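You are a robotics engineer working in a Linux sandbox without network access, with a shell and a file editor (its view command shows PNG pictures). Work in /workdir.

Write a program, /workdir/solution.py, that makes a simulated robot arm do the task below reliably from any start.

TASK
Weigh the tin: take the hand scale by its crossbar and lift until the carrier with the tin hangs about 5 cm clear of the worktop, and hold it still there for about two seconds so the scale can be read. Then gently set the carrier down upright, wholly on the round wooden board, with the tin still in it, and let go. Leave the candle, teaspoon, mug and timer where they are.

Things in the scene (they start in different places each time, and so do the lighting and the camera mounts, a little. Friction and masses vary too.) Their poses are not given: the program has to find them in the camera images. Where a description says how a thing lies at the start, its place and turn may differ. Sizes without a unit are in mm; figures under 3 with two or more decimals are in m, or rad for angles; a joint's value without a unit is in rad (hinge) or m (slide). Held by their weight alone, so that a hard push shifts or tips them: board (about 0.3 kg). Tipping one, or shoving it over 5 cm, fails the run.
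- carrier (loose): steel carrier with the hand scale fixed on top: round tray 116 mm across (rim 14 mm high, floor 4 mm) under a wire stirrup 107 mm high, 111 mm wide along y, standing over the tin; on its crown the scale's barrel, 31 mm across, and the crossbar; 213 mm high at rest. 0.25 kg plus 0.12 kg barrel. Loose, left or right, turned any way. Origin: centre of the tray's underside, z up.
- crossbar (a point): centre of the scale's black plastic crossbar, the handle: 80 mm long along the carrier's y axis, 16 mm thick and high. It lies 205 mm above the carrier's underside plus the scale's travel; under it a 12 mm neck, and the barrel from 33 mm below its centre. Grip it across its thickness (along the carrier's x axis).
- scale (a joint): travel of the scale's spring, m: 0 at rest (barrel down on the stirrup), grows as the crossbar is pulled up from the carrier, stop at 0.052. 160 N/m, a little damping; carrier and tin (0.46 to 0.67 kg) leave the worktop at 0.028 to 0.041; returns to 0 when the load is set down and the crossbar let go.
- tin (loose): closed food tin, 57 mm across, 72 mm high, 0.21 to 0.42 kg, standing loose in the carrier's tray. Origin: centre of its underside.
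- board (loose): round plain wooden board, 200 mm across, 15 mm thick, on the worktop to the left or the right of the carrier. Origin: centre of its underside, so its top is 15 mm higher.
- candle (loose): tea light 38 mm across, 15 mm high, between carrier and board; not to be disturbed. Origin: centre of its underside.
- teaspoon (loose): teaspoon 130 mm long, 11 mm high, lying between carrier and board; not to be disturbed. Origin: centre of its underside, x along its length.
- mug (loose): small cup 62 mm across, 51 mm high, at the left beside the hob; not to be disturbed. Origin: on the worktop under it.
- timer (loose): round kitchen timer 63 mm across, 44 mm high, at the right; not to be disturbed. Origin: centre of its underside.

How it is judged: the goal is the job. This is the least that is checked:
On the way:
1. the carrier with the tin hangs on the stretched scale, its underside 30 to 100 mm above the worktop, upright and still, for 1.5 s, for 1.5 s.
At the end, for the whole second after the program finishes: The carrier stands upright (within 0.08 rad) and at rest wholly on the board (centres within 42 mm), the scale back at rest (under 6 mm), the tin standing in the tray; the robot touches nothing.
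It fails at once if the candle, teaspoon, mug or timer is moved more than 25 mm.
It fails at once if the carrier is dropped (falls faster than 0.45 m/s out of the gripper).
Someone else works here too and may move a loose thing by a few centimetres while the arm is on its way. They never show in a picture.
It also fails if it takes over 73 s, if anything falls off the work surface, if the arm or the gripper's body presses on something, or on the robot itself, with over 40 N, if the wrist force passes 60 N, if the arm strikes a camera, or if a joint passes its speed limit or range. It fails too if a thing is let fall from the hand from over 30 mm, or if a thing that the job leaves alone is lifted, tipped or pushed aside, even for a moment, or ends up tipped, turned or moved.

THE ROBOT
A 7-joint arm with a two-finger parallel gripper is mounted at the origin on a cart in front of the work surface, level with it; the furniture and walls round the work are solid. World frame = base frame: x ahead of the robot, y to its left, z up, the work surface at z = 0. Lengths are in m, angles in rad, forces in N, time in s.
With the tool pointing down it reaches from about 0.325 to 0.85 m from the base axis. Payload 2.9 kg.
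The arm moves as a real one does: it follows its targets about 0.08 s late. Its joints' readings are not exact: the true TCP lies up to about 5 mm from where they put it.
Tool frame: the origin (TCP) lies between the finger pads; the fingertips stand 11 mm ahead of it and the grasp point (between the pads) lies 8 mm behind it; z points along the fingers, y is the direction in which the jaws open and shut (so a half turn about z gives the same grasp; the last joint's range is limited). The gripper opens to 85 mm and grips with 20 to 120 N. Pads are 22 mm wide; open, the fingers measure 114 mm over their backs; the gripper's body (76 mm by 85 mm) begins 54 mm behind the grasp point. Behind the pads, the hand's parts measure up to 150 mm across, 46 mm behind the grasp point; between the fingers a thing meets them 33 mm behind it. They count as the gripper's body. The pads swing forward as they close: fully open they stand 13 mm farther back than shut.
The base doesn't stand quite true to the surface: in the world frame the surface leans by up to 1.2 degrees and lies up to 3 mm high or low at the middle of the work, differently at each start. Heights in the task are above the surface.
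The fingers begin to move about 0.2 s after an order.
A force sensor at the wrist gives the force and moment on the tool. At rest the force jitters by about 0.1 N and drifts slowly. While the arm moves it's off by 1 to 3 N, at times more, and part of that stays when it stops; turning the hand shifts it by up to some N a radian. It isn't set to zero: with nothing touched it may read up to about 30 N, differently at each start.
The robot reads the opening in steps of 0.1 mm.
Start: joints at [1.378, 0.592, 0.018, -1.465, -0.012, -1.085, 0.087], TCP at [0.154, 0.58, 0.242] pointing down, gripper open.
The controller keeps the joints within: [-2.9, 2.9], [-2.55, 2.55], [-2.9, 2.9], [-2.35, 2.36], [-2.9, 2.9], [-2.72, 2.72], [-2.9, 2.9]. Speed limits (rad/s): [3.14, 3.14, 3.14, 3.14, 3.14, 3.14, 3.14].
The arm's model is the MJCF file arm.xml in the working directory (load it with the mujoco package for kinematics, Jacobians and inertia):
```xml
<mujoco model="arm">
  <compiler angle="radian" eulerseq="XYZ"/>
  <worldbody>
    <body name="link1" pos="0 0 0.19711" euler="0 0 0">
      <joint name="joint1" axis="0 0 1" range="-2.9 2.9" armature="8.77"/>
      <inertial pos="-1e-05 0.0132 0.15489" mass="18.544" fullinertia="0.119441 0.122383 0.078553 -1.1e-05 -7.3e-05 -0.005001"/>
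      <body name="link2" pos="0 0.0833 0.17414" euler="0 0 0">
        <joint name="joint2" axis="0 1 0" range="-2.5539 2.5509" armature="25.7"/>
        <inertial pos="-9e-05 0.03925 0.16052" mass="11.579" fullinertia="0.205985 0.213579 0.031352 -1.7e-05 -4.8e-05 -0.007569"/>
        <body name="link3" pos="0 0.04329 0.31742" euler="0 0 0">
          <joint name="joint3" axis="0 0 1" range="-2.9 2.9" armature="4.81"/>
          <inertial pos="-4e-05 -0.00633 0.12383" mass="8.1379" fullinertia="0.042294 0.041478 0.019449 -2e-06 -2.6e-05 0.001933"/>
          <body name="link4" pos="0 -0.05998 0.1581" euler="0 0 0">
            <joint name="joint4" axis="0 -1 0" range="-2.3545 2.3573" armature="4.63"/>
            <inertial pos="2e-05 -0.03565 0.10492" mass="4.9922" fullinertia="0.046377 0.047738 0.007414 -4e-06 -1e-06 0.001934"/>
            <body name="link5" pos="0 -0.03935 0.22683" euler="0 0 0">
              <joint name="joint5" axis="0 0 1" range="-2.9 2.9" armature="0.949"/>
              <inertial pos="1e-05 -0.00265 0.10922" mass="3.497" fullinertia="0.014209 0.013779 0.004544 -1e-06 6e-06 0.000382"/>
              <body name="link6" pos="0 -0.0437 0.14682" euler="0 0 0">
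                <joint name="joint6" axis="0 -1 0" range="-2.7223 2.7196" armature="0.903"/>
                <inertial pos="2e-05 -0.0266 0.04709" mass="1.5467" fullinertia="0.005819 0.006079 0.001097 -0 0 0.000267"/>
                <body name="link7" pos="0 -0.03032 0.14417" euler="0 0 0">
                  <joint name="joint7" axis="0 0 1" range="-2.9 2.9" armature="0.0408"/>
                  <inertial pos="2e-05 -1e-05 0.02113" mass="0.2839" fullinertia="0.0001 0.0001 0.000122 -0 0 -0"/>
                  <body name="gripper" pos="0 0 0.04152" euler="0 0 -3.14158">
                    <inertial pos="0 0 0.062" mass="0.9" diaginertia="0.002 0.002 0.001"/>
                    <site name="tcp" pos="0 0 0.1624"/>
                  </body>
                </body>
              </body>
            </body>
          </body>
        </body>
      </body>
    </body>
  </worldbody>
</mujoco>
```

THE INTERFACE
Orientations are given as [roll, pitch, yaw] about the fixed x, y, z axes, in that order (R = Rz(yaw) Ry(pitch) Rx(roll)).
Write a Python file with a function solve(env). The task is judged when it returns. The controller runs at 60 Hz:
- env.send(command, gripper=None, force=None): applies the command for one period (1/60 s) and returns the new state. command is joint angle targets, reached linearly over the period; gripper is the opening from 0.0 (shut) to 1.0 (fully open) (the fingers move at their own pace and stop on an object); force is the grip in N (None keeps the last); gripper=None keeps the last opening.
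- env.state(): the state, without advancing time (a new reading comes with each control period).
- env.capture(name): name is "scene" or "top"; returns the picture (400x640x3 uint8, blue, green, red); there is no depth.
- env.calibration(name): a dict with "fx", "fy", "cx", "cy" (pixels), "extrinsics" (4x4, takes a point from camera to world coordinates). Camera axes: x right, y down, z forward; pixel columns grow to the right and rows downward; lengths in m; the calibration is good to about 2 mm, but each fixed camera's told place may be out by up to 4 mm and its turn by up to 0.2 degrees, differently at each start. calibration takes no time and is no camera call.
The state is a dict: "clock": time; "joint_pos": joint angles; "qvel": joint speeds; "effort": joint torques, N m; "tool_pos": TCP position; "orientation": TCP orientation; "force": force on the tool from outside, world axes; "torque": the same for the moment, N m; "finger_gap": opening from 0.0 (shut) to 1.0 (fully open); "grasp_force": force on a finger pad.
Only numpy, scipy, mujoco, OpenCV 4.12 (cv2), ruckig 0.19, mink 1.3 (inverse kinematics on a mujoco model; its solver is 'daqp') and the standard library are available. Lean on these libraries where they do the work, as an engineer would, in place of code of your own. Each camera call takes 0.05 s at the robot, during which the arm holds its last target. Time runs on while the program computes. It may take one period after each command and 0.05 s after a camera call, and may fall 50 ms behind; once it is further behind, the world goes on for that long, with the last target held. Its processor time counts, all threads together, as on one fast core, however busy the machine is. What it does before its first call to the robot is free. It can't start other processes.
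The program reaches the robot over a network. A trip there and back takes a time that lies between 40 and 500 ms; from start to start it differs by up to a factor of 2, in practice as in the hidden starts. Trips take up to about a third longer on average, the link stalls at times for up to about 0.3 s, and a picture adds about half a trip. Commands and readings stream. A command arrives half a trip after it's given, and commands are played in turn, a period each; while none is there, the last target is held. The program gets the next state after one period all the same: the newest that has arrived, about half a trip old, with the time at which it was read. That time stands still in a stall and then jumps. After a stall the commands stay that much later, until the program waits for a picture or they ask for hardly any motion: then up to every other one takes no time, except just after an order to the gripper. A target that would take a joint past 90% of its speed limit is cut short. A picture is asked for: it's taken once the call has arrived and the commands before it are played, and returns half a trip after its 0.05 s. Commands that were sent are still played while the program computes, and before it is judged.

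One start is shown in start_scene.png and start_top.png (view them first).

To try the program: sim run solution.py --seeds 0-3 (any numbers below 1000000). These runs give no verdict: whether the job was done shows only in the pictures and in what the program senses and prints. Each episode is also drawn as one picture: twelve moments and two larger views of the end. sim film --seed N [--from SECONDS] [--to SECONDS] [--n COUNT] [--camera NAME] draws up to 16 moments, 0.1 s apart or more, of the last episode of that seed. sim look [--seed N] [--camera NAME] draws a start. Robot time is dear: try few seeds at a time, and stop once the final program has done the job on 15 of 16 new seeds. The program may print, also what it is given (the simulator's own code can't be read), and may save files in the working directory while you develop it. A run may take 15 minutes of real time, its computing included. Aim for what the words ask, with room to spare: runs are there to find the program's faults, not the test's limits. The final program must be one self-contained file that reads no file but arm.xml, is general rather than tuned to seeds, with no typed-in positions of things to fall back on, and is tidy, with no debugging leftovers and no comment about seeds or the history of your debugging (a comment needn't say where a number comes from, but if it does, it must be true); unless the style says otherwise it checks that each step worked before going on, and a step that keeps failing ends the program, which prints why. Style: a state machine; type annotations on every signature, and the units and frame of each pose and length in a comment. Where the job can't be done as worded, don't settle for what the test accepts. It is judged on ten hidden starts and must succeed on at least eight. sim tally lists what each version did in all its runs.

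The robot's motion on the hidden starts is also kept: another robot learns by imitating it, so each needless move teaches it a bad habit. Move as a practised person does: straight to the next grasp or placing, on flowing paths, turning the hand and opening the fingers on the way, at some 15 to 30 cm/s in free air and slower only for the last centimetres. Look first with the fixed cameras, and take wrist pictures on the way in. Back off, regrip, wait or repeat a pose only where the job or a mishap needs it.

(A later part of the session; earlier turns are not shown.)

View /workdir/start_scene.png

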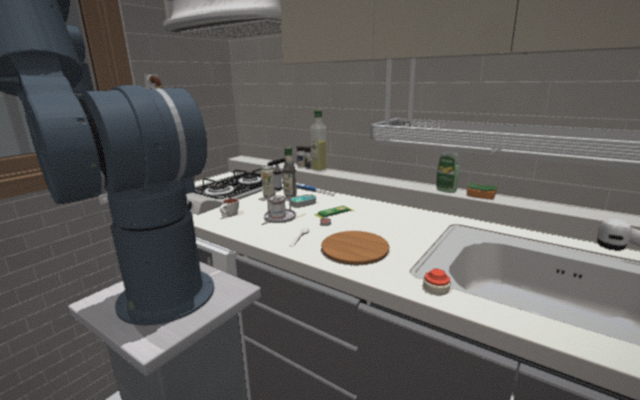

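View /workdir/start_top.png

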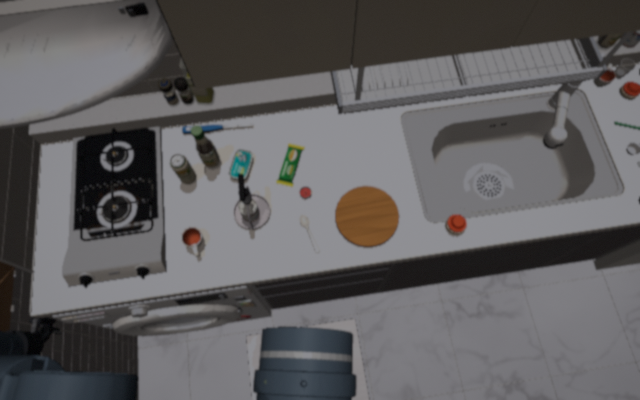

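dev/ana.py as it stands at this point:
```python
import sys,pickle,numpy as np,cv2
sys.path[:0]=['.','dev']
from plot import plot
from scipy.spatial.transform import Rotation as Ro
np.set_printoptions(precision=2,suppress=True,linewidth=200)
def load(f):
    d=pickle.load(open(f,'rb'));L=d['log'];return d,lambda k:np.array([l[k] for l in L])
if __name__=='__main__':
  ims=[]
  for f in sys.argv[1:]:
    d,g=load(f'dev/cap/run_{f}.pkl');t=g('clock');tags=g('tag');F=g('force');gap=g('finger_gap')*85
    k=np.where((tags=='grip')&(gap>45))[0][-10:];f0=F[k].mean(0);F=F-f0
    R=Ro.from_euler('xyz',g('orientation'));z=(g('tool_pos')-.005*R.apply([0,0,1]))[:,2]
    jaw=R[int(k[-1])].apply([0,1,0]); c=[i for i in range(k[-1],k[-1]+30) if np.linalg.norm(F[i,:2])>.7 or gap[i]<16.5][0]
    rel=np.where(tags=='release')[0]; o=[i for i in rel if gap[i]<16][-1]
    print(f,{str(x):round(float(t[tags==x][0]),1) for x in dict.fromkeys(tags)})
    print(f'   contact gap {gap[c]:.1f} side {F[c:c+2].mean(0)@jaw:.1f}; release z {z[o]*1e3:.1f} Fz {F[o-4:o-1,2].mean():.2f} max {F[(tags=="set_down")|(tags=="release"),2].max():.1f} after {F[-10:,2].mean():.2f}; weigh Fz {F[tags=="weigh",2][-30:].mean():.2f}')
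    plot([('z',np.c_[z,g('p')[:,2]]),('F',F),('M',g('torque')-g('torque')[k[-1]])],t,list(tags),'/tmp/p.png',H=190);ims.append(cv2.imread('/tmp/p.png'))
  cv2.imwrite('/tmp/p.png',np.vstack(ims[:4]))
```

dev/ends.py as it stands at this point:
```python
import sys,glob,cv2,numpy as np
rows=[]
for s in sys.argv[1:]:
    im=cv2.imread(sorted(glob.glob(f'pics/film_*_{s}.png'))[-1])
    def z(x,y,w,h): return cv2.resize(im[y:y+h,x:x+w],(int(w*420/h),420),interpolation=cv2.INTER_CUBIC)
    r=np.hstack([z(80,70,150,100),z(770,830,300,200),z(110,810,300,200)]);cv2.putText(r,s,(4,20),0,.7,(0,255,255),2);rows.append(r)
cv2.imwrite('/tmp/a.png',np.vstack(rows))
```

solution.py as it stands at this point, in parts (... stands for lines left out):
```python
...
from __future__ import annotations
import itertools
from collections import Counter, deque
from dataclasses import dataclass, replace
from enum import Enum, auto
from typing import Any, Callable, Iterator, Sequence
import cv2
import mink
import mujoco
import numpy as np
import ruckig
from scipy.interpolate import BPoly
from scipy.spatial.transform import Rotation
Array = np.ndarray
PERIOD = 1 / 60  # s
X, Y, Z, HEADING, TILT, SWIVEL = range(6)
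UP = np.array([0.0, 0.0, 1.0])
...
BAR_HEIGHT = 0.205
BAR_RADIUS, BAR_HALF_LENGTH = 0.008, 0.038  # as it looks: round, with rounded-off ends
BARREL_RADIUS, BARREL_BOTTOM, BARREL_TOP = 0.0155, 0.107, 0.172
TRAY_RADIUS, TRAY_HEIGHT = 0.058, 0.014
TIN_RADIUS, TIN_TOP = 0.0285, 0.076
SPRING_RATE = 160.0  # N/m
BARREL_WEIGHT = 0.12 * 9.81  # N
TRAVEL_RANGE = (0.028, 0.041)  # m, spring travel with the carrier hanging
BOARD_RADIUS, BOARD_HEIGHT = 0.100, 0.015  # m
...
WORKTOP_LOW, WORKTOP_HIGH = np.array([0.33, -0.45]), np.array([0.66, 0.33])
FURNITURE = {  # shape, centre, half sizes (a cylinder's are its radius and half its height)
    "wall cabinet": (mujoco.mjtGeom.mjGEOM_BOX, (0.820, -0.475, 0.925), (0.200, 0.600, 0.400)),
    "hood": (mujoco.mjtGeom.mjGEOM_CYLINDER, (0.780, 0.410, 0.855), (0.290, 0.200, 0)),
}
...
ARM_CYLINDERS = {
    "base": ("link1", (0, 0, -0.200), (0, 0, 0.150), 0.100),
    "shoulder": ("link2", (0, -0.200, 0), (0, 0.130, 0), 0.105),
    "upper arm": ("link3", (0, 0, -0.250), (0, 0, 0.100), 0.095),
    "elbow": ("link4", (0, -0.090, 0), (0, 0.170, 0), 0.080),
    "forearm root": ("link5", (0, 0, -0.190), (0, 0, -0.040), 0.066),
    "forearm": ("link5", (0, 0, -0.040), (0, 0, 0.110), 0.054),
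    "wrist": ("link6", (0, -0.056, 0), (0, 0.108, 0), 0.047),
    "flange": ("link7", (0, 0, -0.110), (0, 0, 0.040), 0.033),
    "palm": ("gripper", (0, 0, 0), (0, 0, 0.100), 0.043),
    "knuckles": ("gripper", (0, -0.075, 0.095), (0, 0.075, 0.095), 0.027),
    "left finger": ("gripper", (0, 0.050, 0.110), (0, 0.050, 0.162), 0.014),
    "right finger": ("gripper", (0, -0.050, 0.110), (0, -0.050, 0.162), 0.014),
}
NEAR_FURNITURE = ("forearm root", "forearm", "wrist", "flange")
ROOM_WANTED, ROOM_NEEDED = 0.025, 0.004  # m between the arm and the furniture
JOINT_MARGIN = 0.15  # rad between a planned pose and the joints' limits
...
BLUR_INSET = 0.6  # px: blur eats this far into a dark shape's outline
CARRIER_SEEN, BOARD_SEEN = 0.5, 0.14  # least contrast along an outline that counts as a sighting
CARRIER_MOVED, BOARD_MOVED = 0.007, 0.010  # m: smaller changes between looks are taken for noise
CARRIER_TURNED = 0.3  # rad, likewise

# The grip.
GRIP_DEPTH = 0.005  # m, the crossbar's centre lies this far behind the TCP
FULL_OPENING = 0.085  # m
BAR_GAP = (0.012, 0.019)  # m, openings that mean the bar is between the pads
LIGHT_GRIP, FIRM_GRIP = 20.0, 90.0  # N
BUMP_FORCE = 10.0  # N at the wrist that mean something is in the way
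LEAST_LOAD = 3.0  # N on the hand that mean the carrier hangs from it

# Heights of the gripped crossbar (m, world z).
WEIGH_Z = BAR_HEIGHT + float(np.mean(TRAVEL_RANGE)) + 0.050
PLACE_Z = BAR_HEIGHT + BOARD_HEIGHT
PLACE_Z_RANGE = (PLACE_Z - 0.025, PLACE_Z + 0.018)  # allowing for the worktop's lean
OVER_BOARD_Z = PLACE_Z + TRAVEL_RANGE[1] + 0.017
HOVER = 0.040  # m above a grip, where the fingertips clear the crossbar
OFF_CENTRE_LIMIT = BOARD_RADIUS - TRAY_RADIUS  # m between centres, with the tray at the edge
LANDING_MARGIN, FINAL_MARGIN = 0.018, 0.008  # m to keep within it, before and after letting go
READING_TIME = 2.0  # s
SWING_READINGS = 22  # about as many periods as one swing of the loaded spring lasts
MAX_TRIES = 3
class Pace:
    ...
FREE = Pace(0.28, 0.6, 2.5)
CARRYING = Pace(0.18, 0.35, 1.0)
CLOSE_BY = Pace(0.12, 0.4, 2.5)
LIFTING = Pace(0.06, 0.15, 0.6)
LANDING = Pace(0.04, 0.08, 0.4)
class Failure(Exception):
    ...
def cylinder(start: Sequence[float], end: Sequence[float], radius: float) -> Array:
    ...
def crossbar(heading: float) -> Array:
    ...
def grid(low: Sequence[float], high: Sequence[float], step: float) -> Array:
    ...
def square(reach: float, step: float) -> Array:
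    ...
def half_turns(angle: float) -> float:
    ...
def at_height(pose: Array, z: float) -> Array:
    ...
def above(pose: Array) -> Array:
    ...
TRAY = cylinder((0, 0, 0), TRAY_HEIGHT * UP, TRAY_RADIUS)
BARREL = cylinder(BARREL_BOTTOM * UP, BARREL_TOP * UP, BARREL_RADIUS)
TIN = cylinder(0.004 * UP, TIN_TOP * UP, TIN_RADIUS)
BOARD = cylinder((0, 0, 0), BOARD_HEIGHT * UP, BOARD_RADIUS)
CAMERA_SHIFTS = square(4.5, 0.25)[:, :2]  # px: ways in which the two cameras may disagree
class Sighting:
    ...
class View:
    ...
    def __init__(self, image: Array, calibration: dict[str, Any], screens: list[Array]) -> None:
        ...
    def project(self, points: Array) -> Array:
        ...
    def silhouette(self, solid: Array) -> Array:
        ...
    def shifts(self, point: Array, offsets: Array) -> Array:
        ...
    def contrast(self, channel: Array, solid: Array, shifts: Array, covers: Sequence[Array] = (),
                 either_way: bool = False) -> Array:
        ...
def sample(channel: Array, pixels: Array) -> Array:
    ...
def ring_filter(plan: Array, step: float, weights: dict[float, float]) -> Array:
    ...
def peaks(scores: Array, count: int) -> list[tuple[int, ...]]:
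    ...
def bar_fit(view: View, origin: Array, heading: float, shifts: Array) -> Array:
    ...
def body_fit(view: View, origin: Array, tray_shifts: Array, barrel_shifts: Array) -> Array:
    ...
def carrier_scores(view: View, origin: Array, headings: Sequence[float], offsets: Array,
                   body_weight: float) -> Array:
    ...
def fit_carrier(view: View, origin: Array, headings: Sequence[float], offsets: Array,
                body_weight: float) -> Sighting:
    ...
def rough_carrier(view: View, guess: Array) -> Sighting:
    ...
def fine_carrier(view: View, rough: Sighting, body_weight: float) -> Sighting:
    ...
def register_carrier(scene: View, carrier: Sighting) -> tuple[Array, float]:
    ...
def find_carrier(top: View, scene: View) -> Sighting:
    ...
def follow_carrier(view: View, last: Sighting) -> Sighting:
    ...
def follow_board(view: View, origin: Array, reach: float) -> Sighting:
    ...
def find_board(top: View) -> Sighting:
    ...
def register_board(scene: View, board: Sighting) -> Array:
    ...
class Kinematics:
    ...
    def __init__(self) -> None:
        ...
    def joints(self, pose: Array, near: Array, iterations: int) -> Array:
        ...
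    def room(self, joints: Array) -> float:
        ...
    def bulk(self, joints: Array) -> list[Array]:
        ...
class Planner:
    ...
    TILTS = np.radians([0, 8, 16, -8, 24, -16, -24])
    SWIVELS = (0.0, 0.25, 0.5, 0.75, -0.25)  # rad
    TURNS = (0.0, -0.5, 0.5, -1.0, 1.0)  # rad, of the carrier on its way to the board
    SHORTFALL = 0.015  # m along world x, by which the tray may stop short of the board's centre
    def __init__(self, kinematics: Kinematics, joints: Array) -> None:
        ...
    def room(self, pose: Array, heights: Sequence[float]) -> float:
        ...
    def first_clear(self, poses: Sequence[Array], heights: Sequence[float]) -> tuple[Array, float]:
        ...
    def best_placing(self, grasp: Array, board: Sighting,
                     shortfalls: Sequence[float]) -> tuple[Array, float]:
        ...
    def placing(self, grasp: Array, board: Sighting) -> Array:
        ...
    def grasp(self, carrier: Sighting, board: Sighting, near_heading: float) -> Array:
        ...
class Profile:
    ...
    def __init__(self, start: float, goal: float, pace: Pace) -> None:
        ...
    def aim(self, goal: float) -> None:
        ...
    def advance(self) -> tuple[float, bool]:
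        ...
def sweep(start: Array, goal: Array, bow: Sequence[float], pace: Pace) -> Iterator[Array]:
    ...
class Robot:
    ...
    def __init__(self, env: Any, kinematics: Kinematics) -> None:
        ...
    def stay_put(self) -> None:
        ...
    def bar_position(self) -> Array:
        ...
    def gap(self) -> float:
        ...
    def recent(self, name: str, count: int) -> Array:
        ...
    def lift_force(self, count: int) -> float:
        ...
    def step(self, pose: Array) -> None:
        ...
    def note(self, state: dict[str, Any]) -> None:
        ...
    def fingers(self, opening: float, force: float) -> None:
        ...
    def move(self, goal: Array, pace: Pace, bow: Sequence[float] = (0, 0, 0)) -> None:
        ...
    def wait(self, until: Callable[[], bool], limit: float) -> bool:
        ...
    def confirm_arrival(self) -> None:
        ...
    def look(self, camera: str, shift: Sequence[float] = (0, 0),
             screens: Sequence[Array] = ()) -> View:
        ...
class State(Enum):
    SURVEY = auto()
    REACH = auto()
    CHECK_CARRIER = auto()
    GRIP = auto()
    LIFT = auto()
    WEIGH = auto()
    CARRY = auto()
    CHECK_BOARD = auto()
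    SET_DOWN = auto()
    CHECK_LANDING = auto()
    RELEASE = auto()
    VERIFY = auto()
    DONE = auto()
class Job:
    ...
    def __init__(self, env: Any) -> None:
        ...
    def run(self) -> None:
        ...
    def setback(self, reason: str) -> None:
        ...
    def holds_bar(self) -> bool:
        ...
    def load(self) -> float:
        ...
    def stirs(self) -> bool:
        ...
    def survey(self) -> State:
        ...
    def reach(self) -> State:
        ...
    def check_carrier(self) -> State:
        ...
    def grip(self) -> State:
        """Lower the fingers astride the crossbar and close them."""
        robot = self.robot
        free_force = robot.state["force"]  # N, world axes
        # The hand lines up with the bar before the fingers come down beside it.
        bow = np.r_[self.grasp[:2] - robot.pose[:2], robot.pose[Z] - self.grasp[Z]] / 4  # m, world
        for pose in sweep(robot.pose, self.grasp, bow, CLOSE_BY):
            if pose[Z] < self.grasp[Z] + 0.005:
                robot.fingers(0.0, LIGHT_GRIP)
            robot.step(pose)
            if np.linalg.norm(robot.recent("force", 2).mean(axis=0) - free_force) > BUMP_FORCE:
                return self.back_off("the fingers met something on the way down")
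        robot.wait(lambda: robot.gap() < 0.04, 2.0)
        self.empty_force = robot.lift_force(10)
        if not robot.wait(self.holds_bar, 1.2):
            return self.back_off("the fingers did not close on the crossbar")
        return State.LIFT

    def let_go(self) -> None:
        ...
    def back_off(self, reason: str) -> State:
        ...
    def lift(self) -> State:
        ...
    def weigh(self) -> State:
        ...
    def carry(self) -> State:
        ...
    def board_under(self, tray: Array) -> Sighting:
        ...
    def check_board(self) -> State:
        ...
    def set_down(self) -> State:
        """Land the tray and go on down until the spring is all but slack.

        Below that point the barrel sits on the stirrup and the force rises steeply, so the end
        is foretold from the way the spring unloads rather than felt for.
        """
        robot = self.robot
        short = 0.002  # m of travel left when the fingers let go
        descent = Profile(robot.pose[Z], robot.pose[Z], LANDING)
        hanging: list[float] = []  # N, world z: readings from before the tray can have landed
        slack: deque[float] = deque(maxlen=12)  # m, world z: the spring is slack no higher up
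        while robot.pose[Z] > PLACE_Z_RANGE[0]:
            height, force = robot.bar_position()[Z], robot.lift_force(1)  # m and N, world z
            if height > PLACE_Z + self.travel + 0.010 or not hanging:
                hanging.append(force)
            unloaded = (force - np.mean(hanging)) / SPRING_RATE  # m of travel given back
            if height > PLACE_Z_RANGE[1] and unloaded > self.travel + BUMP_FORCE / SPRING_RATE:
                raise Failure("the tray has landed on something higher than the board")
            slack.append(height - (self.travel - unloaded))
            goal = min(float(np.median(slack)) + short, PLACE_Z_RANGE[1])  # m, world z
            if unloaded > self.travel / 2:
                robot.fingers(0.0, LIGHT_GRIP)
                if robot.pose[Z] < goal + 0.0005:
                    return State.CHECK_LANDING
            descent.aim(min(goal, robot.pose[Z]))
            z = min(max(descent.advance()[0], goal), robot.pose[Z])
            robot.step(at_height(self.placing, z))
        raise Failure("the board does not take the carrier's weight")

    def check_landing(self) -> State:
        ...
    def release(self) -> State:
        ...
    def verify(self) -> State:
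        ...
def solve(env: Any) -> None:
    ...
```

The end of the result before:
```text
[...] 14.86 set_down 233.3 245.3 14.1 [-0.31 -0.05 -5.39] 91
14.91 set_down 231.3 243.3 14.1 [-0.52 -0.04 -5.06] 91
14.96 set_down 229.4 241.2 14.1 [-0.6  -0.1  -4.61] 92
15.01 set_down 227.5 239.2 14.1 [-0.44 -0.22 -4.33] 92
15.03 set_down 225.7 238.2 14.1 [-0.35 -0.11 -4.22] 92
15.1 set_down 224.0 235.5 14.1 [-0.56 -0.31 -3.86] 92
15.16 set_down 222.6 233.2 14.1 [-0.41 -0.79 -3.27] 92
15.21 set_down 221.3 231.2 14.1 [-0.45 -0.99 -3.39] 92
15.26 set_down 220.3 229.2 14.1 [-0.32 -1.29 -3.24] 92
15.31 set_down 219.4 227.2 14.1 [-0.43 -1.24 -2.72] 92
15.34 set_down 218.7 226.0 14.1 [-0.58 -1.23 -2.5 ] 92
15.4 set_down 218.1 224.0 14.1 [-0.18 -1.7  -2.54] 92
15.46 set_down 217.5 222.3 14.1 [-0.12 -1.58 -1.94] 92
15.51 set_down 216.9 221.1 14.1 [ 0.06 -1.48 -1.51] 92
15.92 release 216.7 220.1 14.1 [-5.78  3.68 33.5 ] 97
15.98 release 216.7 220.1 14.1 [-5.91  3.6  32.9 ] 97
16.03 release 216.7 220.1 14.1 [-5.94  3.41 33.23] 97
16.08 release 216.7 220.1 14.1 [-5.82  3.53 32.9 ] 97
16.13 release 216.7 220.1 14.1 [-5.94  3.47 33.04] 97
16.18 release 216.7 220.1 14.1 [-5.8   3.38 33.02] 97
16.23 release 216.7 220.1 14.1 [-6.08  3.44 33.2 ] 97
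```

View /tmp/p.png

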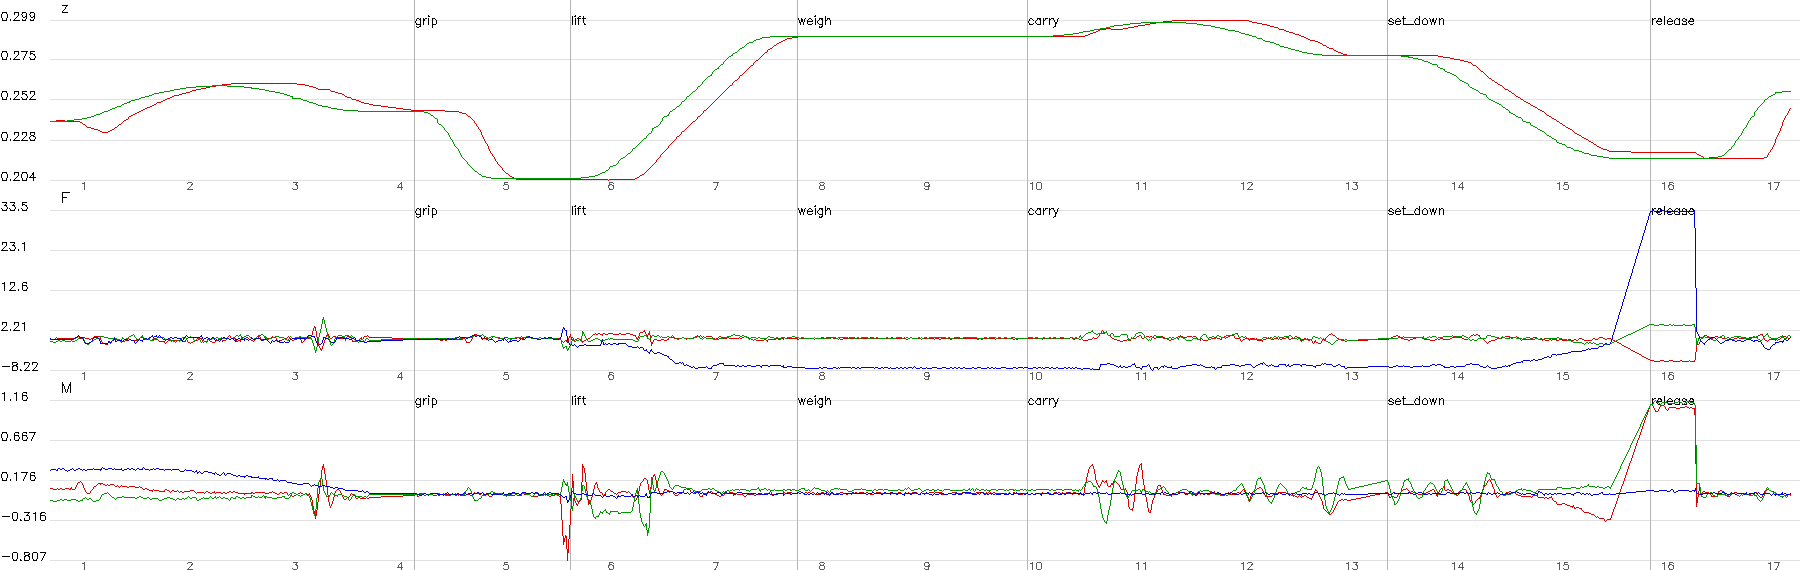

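```bash
cd /workdir; python - <<'E'
import sys,glob,os; sys.path[:0]=['.','dev']
from ana import *
R_=[]
for f in sorted(glob.glob('dev/cap/run_*'),key=os.path.getmtime):
    d,g=load(f);t=g('clock');tags=g('tag');F=g('force')[:,2];gap=g('finger_gap')*85
    R=Ro.from_euler('xyz',g('orientation'));z=(g('tool_pos')-.005*R.apply([0,0,1]))[:,2]*1e3
    V=[p for p in d['pics'] if p['name']=='check_board'][0]['vars'];e=V['empty_force']
    w=np.where(tags=='weigh')[0];tr=np.clip((e-F[w[-22:]].mean()-1.177)/.16,28,41)
    r0=np.where(tags=='release')[0][0]; o=r0+np.where(gap[r0:]>16.5)[0][0]
    sd=np.where(tags=='set_down')[0];sd=sd[sd<r0];hang=F[sd[z[sd]>230+tr]].mean()
    pre=F[o-8:o-2].mean();post=F[o+3:o+12].mean();res=(post-pre-1.177)/.16
    true=z[o-3]-res if res>-3 else z[o-3]+.3
    k=sd[(z[sd]<true+18)&(z[sd]>true+7)]
    A=np.median(z[k]-(tr-(F[k]-hang)/.16));B=np.median(z[k]-(e-F[k]-1.177)/.16)
    l=np.where(tags=='lift')[0][:12];gf=g('grasp_force')
    R_.append((A-true,B-true));print(f[12:-4],f'true {true:.1f} A {A-true:+.1f} B {B-true:+.1f} bottomed {res<-3} | light gap {gap[l[0]]:.1f} {gap[l[-1]]:.1f} {gf[l[-1]]:.0f}N firm {gap[w[-1]]:.1f} {gf[w[-1]]:.0f}N')
R_=np.array(R_)
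for n,x in(('A',R_[:,0]),('B',R_[:,1]),('mean',R_.mean(1)),('max',R_.max(1))):print(n,x.mean().round(1),x.std().round(1),x.min().round(1),x.max().round(1))
E
```

```text
40433 true 221.8 A -2.7 B -1.6 bottomed True | light gap 15.3 15.3 30N firm 14.0 88N
57033 true 218.3 A -3.1 B +0.3 bottomed True | light gap 15.2 14.0 89N firm 14.0 88N
67860 true 226.4 A +1.8 B +3.5 bottomed False | light gap 15.0 13.9 90N firm 13.9 89N
66883 true 211.8 A -2.6 B -1.4 bottomed False | light gap 15.5 15.5 24N firm 14.3 88N
54113 true 213.3 A +0.5 B +0.6 bottomed False | light gap 15.5 15.5 26N firm 14.5 90N
66985 true 220.0 A +0.8 B +2.3 bottomed True | light gap 15.5 15.5 20N firm 14.2 91N
33177 true 219.0 A +2.2 B +2.2 bottomed True | light gap 15.4 15.4 26N firm 14.0 88N
36273 true 221.6 A +3.2 B +4.4 bottomed False | light gap 15.5 15.5 23N firm 14.1 91N
26328 true 214.2 A -0.7 B +0.3 bottomed False | light gap 15.5 15.5 26N firm 14.3 90N
56773 true 221.9 A -3.6 B +0.0 bottomed False | light gap 15.4 15.4 23N firm 13.7 92N
62612 true 213.8 A +4.1 B +3.2 bottomed False | light gap 15.5 15.5 23N firm 14.1 91N
67319 true 215.1 A +1.9 B +2.6 bottomed False | light gap 15.5 15.5 21N firm 14.2 91N
18914 true 222.1 A -0.0 B +1.8 bottomed False | light gap 15.3 15.3 27N firm 13.9 92N
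41363 true 215.2 A +4.4 B +1.4 bottomed False | light gap 15.4 15.4 26N firm 13.9 92N
51756 true 225.9 A +0.5 B +2.9 bottomed False | light gap 15.3 15.3 27N firm 13.6 92N
60045 true 220.4 A -5.1 B -2.0 bottomed True | light gap 15.6 15.5 20N firm 14.1 91N
A 0.1 2.8 -5.1 4.4
B 1.3 1.9 -2.0 4.4
mean 0.7 2.2 -3.5 3.8
max 1.5 2.1 -2.0 4.4
```

```bash
cd /workdir; python - <<'E'
exec(open('dev/ed.py').read())
rep('''LIGHT_GRIP, FIRM_GRIP = 20.0, 90.0  # N
''','''LIGHT_GRIP, FIRM_GRIP = 20.0, 90.0  # N
EASED_GAP = 0.0156  # m: the pads then hold the bar so lightly that it slips if pressed hard
''')
rep('short = 0.002  # m of travel left when the fingers let go\n','''short = 0.0015  # m of travel left when the fingers let go
        weighed = self.empty_force - BARREL_WEIGHT - SPRING_RATE * self.travel  # N, world z
''')
rep('''            unloaded = (force - np.mean(hanging)) / SPRING_RATE  # m of travel given back
''','''            # The sensor's zero wanders: the full-load reading that stops sooner counts, to 1 N.
            full_load = np.clip(weighed, np.mean(hanging) - 1.0, np.mean(hanging))  # N, world z
            unloaded = (force - full_load) / SPRING_RATE  # m of travel given back
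''')
rep('''                robot.fingers(0.0, LIGHT_GRIP)
                if robot.pose[Z] < goal''','''                robot.fingers(EASED_GAP / FULL_OPENING, LIGHT_GRIP)
                if robot.pose[Z] < goal''')
save()
E
awk 'length>100' solution.py; cat solution.py dev/wrap.py > dev/logged.py
cat > dev/tail.py <<'E'
import sys; sys.path[:0]=['.','dev']
from ana import *
d,g=load(f'dev/cap/run_{sys.argv[1]}.pkl');t=g('clock');tags=g('tag');F=g('force');gap=g('finger_gap')*85
k=np.where((tags=='grip')&(gap>45))[0][-10:];F=F-F[k].mean(0);i=np.where(tags=='release')[0][0]
for j in range(i-48,i+32,4): print(round(t[j],2),tags[j],round(g('p')[j,2]*1e3,1),round(g('tool_pos')[j,2]*1e3+5,1),round(gap[j],1),F[j],round(g('grasp_force')[j]))
E
sim run dev/logged.py --seeds 2002; python dev/tail.py 60045; sim run dev/logged.py --seeds 1004 | tee /tmp/o.txt; id=$(grep -o 'run_[0-9]*' /tmp/o.txt | cut -d_ -f2); python dev/ana.py 60045 $id; python dev/tail.py $id
```

View /tmp/p.png

```text
seed 2002: ran (19.0 s, 0.09 s of it while the program computed)
  peaks (forces smoothed over 0.04 s; joint_speed as a share of its limit): {'wrist_N': 7.41, 'joint_speed': 0.19}
  printed:
    The scale hung still for 2 s, stretched by about 41 mm.
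    Done: the carrier is about 2 mm from the board's centre.
    dev/cap/run_60045.pkl [ 0.513  0.06   0.205 -0.349  0.     0.   ]
seed 2002 drawn, picture: /workdir/pics/film_32_2002.png
1 run
14.74 set_down 238.0 249.5 14.1 [-0.34  0.15 -5.83] 91
14.81 set_down 235.3 247.1 14.1 [ 0.18 -0.12 -5.71] 91
14.88 set_down 232.7 244.6 14.1 [-0.4  -0.36 -5.36] 91
14.94 set_down 230.2 241.9 14.1 [-0.38  0.06 -4.92] 92
15.01 set_down 227.9 239.2 14.1 [-0.44 -0.22 -4.35] 92
15.08 set_down 225.8 236.5 14.1 [-0.53 -0.17 -3.97] 92
15.12 set_down 224.1 234.5 14.1 [-0.39 -0.59 -3.6 ] 92
15.21 set_down 222.7 231.2 14.1 [-0.43 -1.02 -3.4 ] 92
15.28 set_down 221.7 228.8 14.1 [-0.39 -1.52 -3.14] 92
15.32 set_down 220.9 227.1 14.1 [-0.48 -1.17 -2.99] 92
15.4 set_down 220.3 224.9 14.1 [-0.18 -1.71 -2.68] 92
15.48 set_down 219.7 223.1 15.6 [-0.12 -1.31 -1.78] 16
15.9 release 219.3 220.1 15.6 [-1.4  -2.62  6.06] 15
15.98 release 219.3 220.1 15.6 [-1.38 -2.45  6.19] 15
16.05 release 219.3 220.1 15.6 [-1.38 -2.6   6.34] 15
16.12 release 219.3 220.1 15.6 [-1.31 -2.49  5.97] 15
16.18 release 219.3 220.1 15.6 [-1.2  -2.66  6.27] 15
16.25 release 219.3 220.1 15.6 [-1.38 -2.59  6.24] 15
16.32 release 219.3 220.1 15.6 [-1.29 -2.44  6.39] 15
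16.38 release 219.3 219.4 24.0 [-0.3   0.29 -0.62] 0
seed 1004: ran (23.68 s, 0.15 s of it while the program computed)
  peaks (forces smoothed over 0.04 s; joint_speed as a share of its limit): {'wrist_N': 7.68, 'joint_speed': 0.2}; upsets: ['board was moved 32 mm at 14.8 s']
  printed:
    The scale hung still for 2 s, stretched by about 38 mm.
    Trying again: the tray has landed too near the board's edge.
    Done: the carrier is about 4 mm from the board's centre.
    dev/cap/run_55479.pkl [ 0.433  0.06   0.228 -1.396  0.     0.   ]
seed 1004 drawn, picture: /workdir/pics/film_33_1004.png
1 run
60045 {'reach': 0.7, 'grip': 4.2, 'lift': 5.7, 'weigh': 7.8, 'carry': 10.0, 'set_down': 13.4, 'release': 15.9}
   contact gap 21.5 side 2.6; release z 220.1 Fz 6.31 max 6.4 after -0.69; weigh Fz -7.70
55479 {'reach': 0.6, 'grip': 5.1, 'lift': 6.5, 'weigh': 8.6, 'carry': 10.7, 'set_down': 13.7, 'release': 20.8}
   contact gap 22.8 side -1.5; release z 225.9 Fz -1.55 max 0.4 after 0.01; weigh Fz -7.30
19.63 set_down 247.3 258.1 13.7 [ 0.39  0.47 -6.31] 91
19.7 set_down 244.7 255.4 13.7 [ 0.31  0.75 -5.94] 91
19.77 set_down 242.0 252.7 13.7 [ 0.25  0.34 -6.03] 91
19.83 set_down 239.3 250.1 13.7 [ 0.04  0.79 -5.6 ] 91
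19.9 set_down 236.8 247.5 13.7 [-0.13  0.62 -4.76] 91
19.98 set_down 234.3 244.5 13.7 [-0.4   0.34 -4.57] 91
20.03 set_down 232.1 242.1 13.7 [-0.4   0.65 -3.95] 91
20.1 set_down 230.3 239.4 13.7 [-0.11  0.86 -3.75] 91
20.18 set_down 228.9 236.5 13.7 [-0.07  0.95 -3.11] 91
20.24 set_down 227.7 234.0 13.7 [ 0.17  0.99 -2.91] 91
20.31 set_down 226.9 231.8 13.7 [ 0.35  1.02 -2.68] 91
20.37 set_down 226.3 230.2 13.7 [ 0.26  0.75 -2.33] 91
20.75 release 225.9 225.8 15.6 [ 0.72  1.03 -1.52] 12
20.82 release 225.9 225.9 15.6 [ 0.6   0.85 -1.5 ] 12
20.89 release 225.9 225.9 15.6 [ 0.66  0.99 -1.5 ] 12
20.96 release 225.9 225.9 15.6 [ 0.58  0.99 -1.6 ] 12
21.03 release 225.9 225.9 15.6 [ 0.7   1.02 -1.5 ] 12
21.09 release 225.9 225.9 15.6 [ 0.68  0.8  -1.54] 12
21.16 release 225.9 225.9 22.7 [ 0.   -0.13  0.06] 0
21.22 release 225.9 225.9 32.6 [-0.02  0.2   0.12] 0
```

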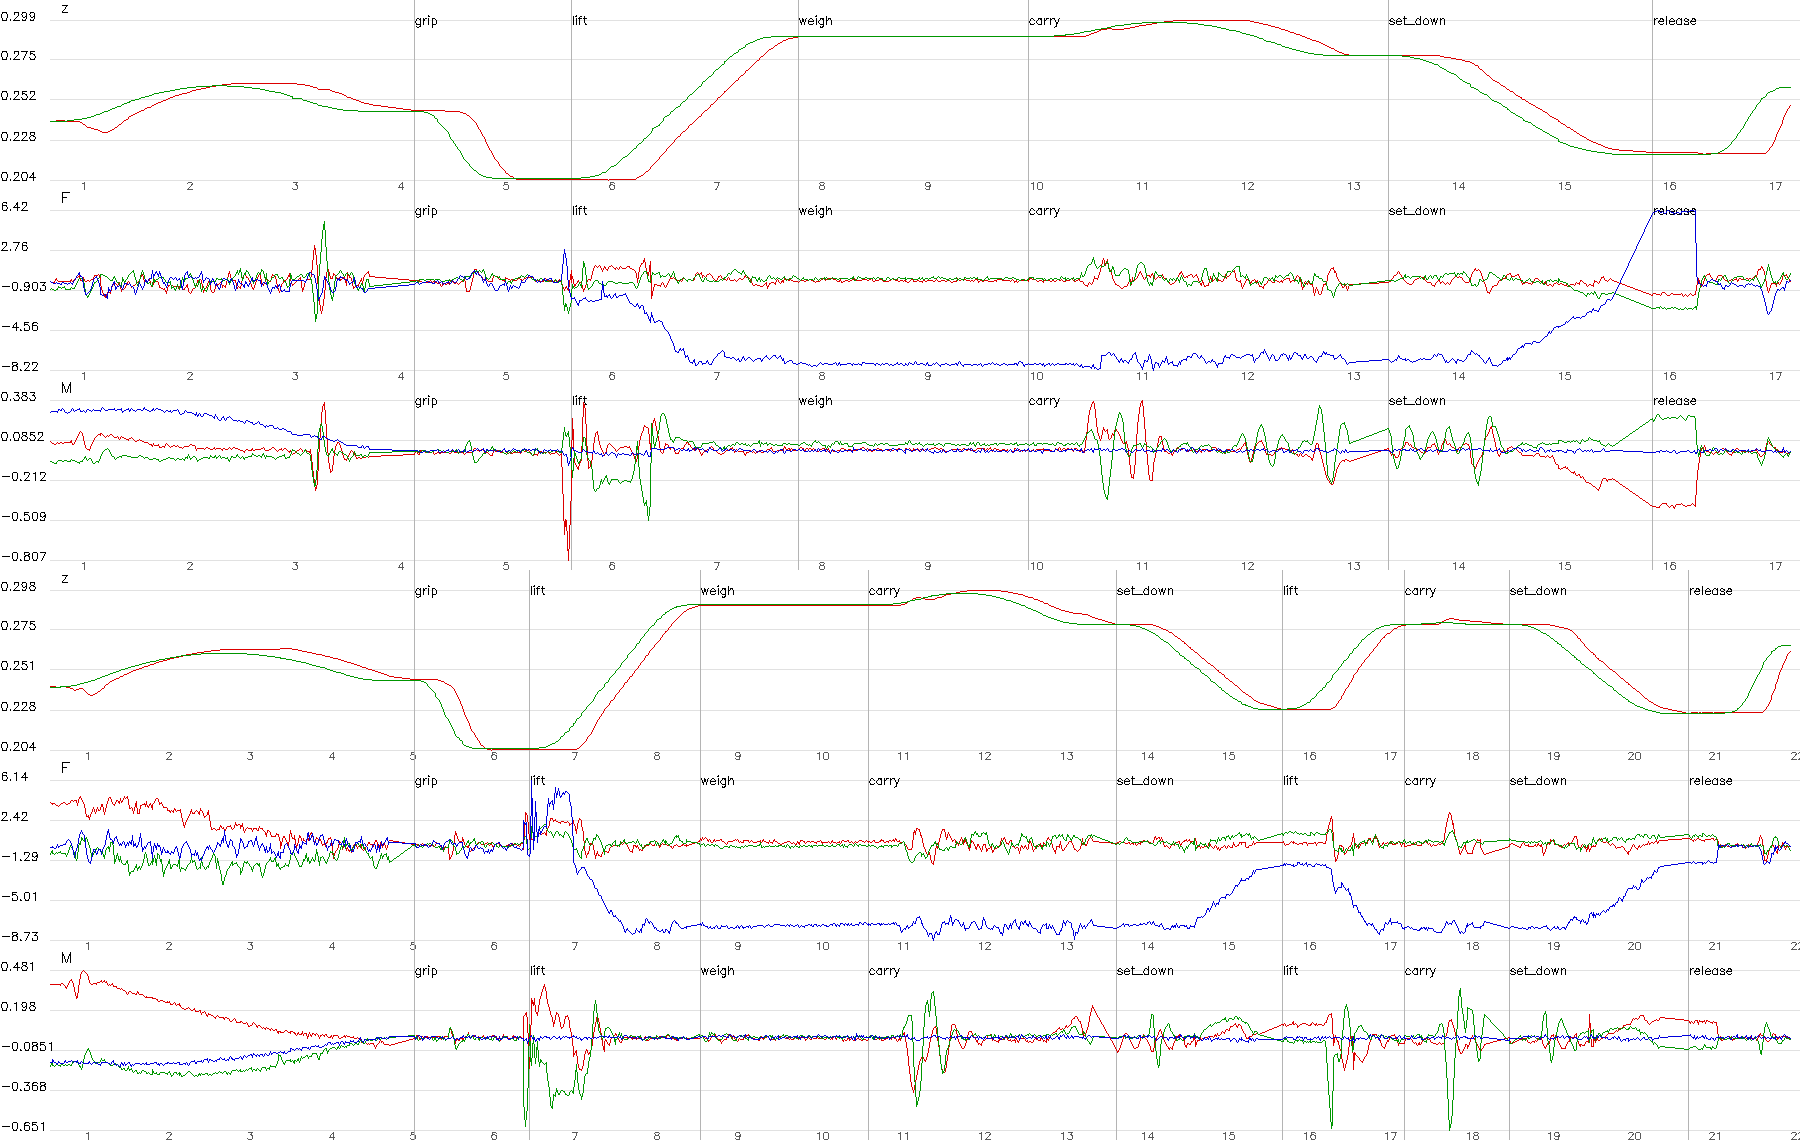

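```bash
cd /workdir; sed -i 's/# m: the pads then hold the bar so lightly that it slips if pressed hard/# m: at this opening the pads press on the bar with only about 15 N/' solution.py; md5sum solution.py; sim run solution.py --seeds 3001-3004 | grep -v drawn; python dev/ends.py 3001 3002 3003 3004
```

View /tmp/a.png

```text
51aad8c67fd9a0e21d822a4ccc06a660  solution.py
seed 3001: ran (18.18 s, 0.1 s of it while the program computed)
  peaks (forces smoothed over 0.04 s; joint_speed as a share of its limit): {'wrist_N': 7.66, 'joint_speed': 0.19}
  printed:
    The scale hung still for 2 s, stretched by about 38 mm.
    Done: the carrier is about 3 mm from the board's centre.
seed 3002: ran (19.37 s, 0.11 s of it while the program computed)
  peaks (forces smoothed over 0.04 s; joint_speed as a share of its limit): {'wrist_N': 8.42, 'joint_speed': 0.2}
  printed:
    The scale hung still for 2 s, stretched by about 41 mm.
    Done: the carrier is about 2 mm from the board's centre.
seed 3003: ran (18.92 s, 0.11 s of it while the program computed)
  peaks (forces smoothed over 0.04 s; joint_speed as a share of its limit): {'wrist_N': 7.32, 'joint_speed': 0.26}
  printed:
    The scale hung still for 2 s, stretched by about 39 mm.
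    Done: the carrier is about 10 mm from the board's centre.
seed 3004: ran (20.22 s, 0.1 s of it while the program computed)
  peaks (forces smoothed over 0.04 s; joint_speed as a share of its limit): {'wrist_N': 7.5, 'joint_speed': 0.22}
  printed:
    The scale hung still for 2 s, stretched by about 41 mm.
    Done: the carrier is about 2 mm from the board's centre.
4 run
```

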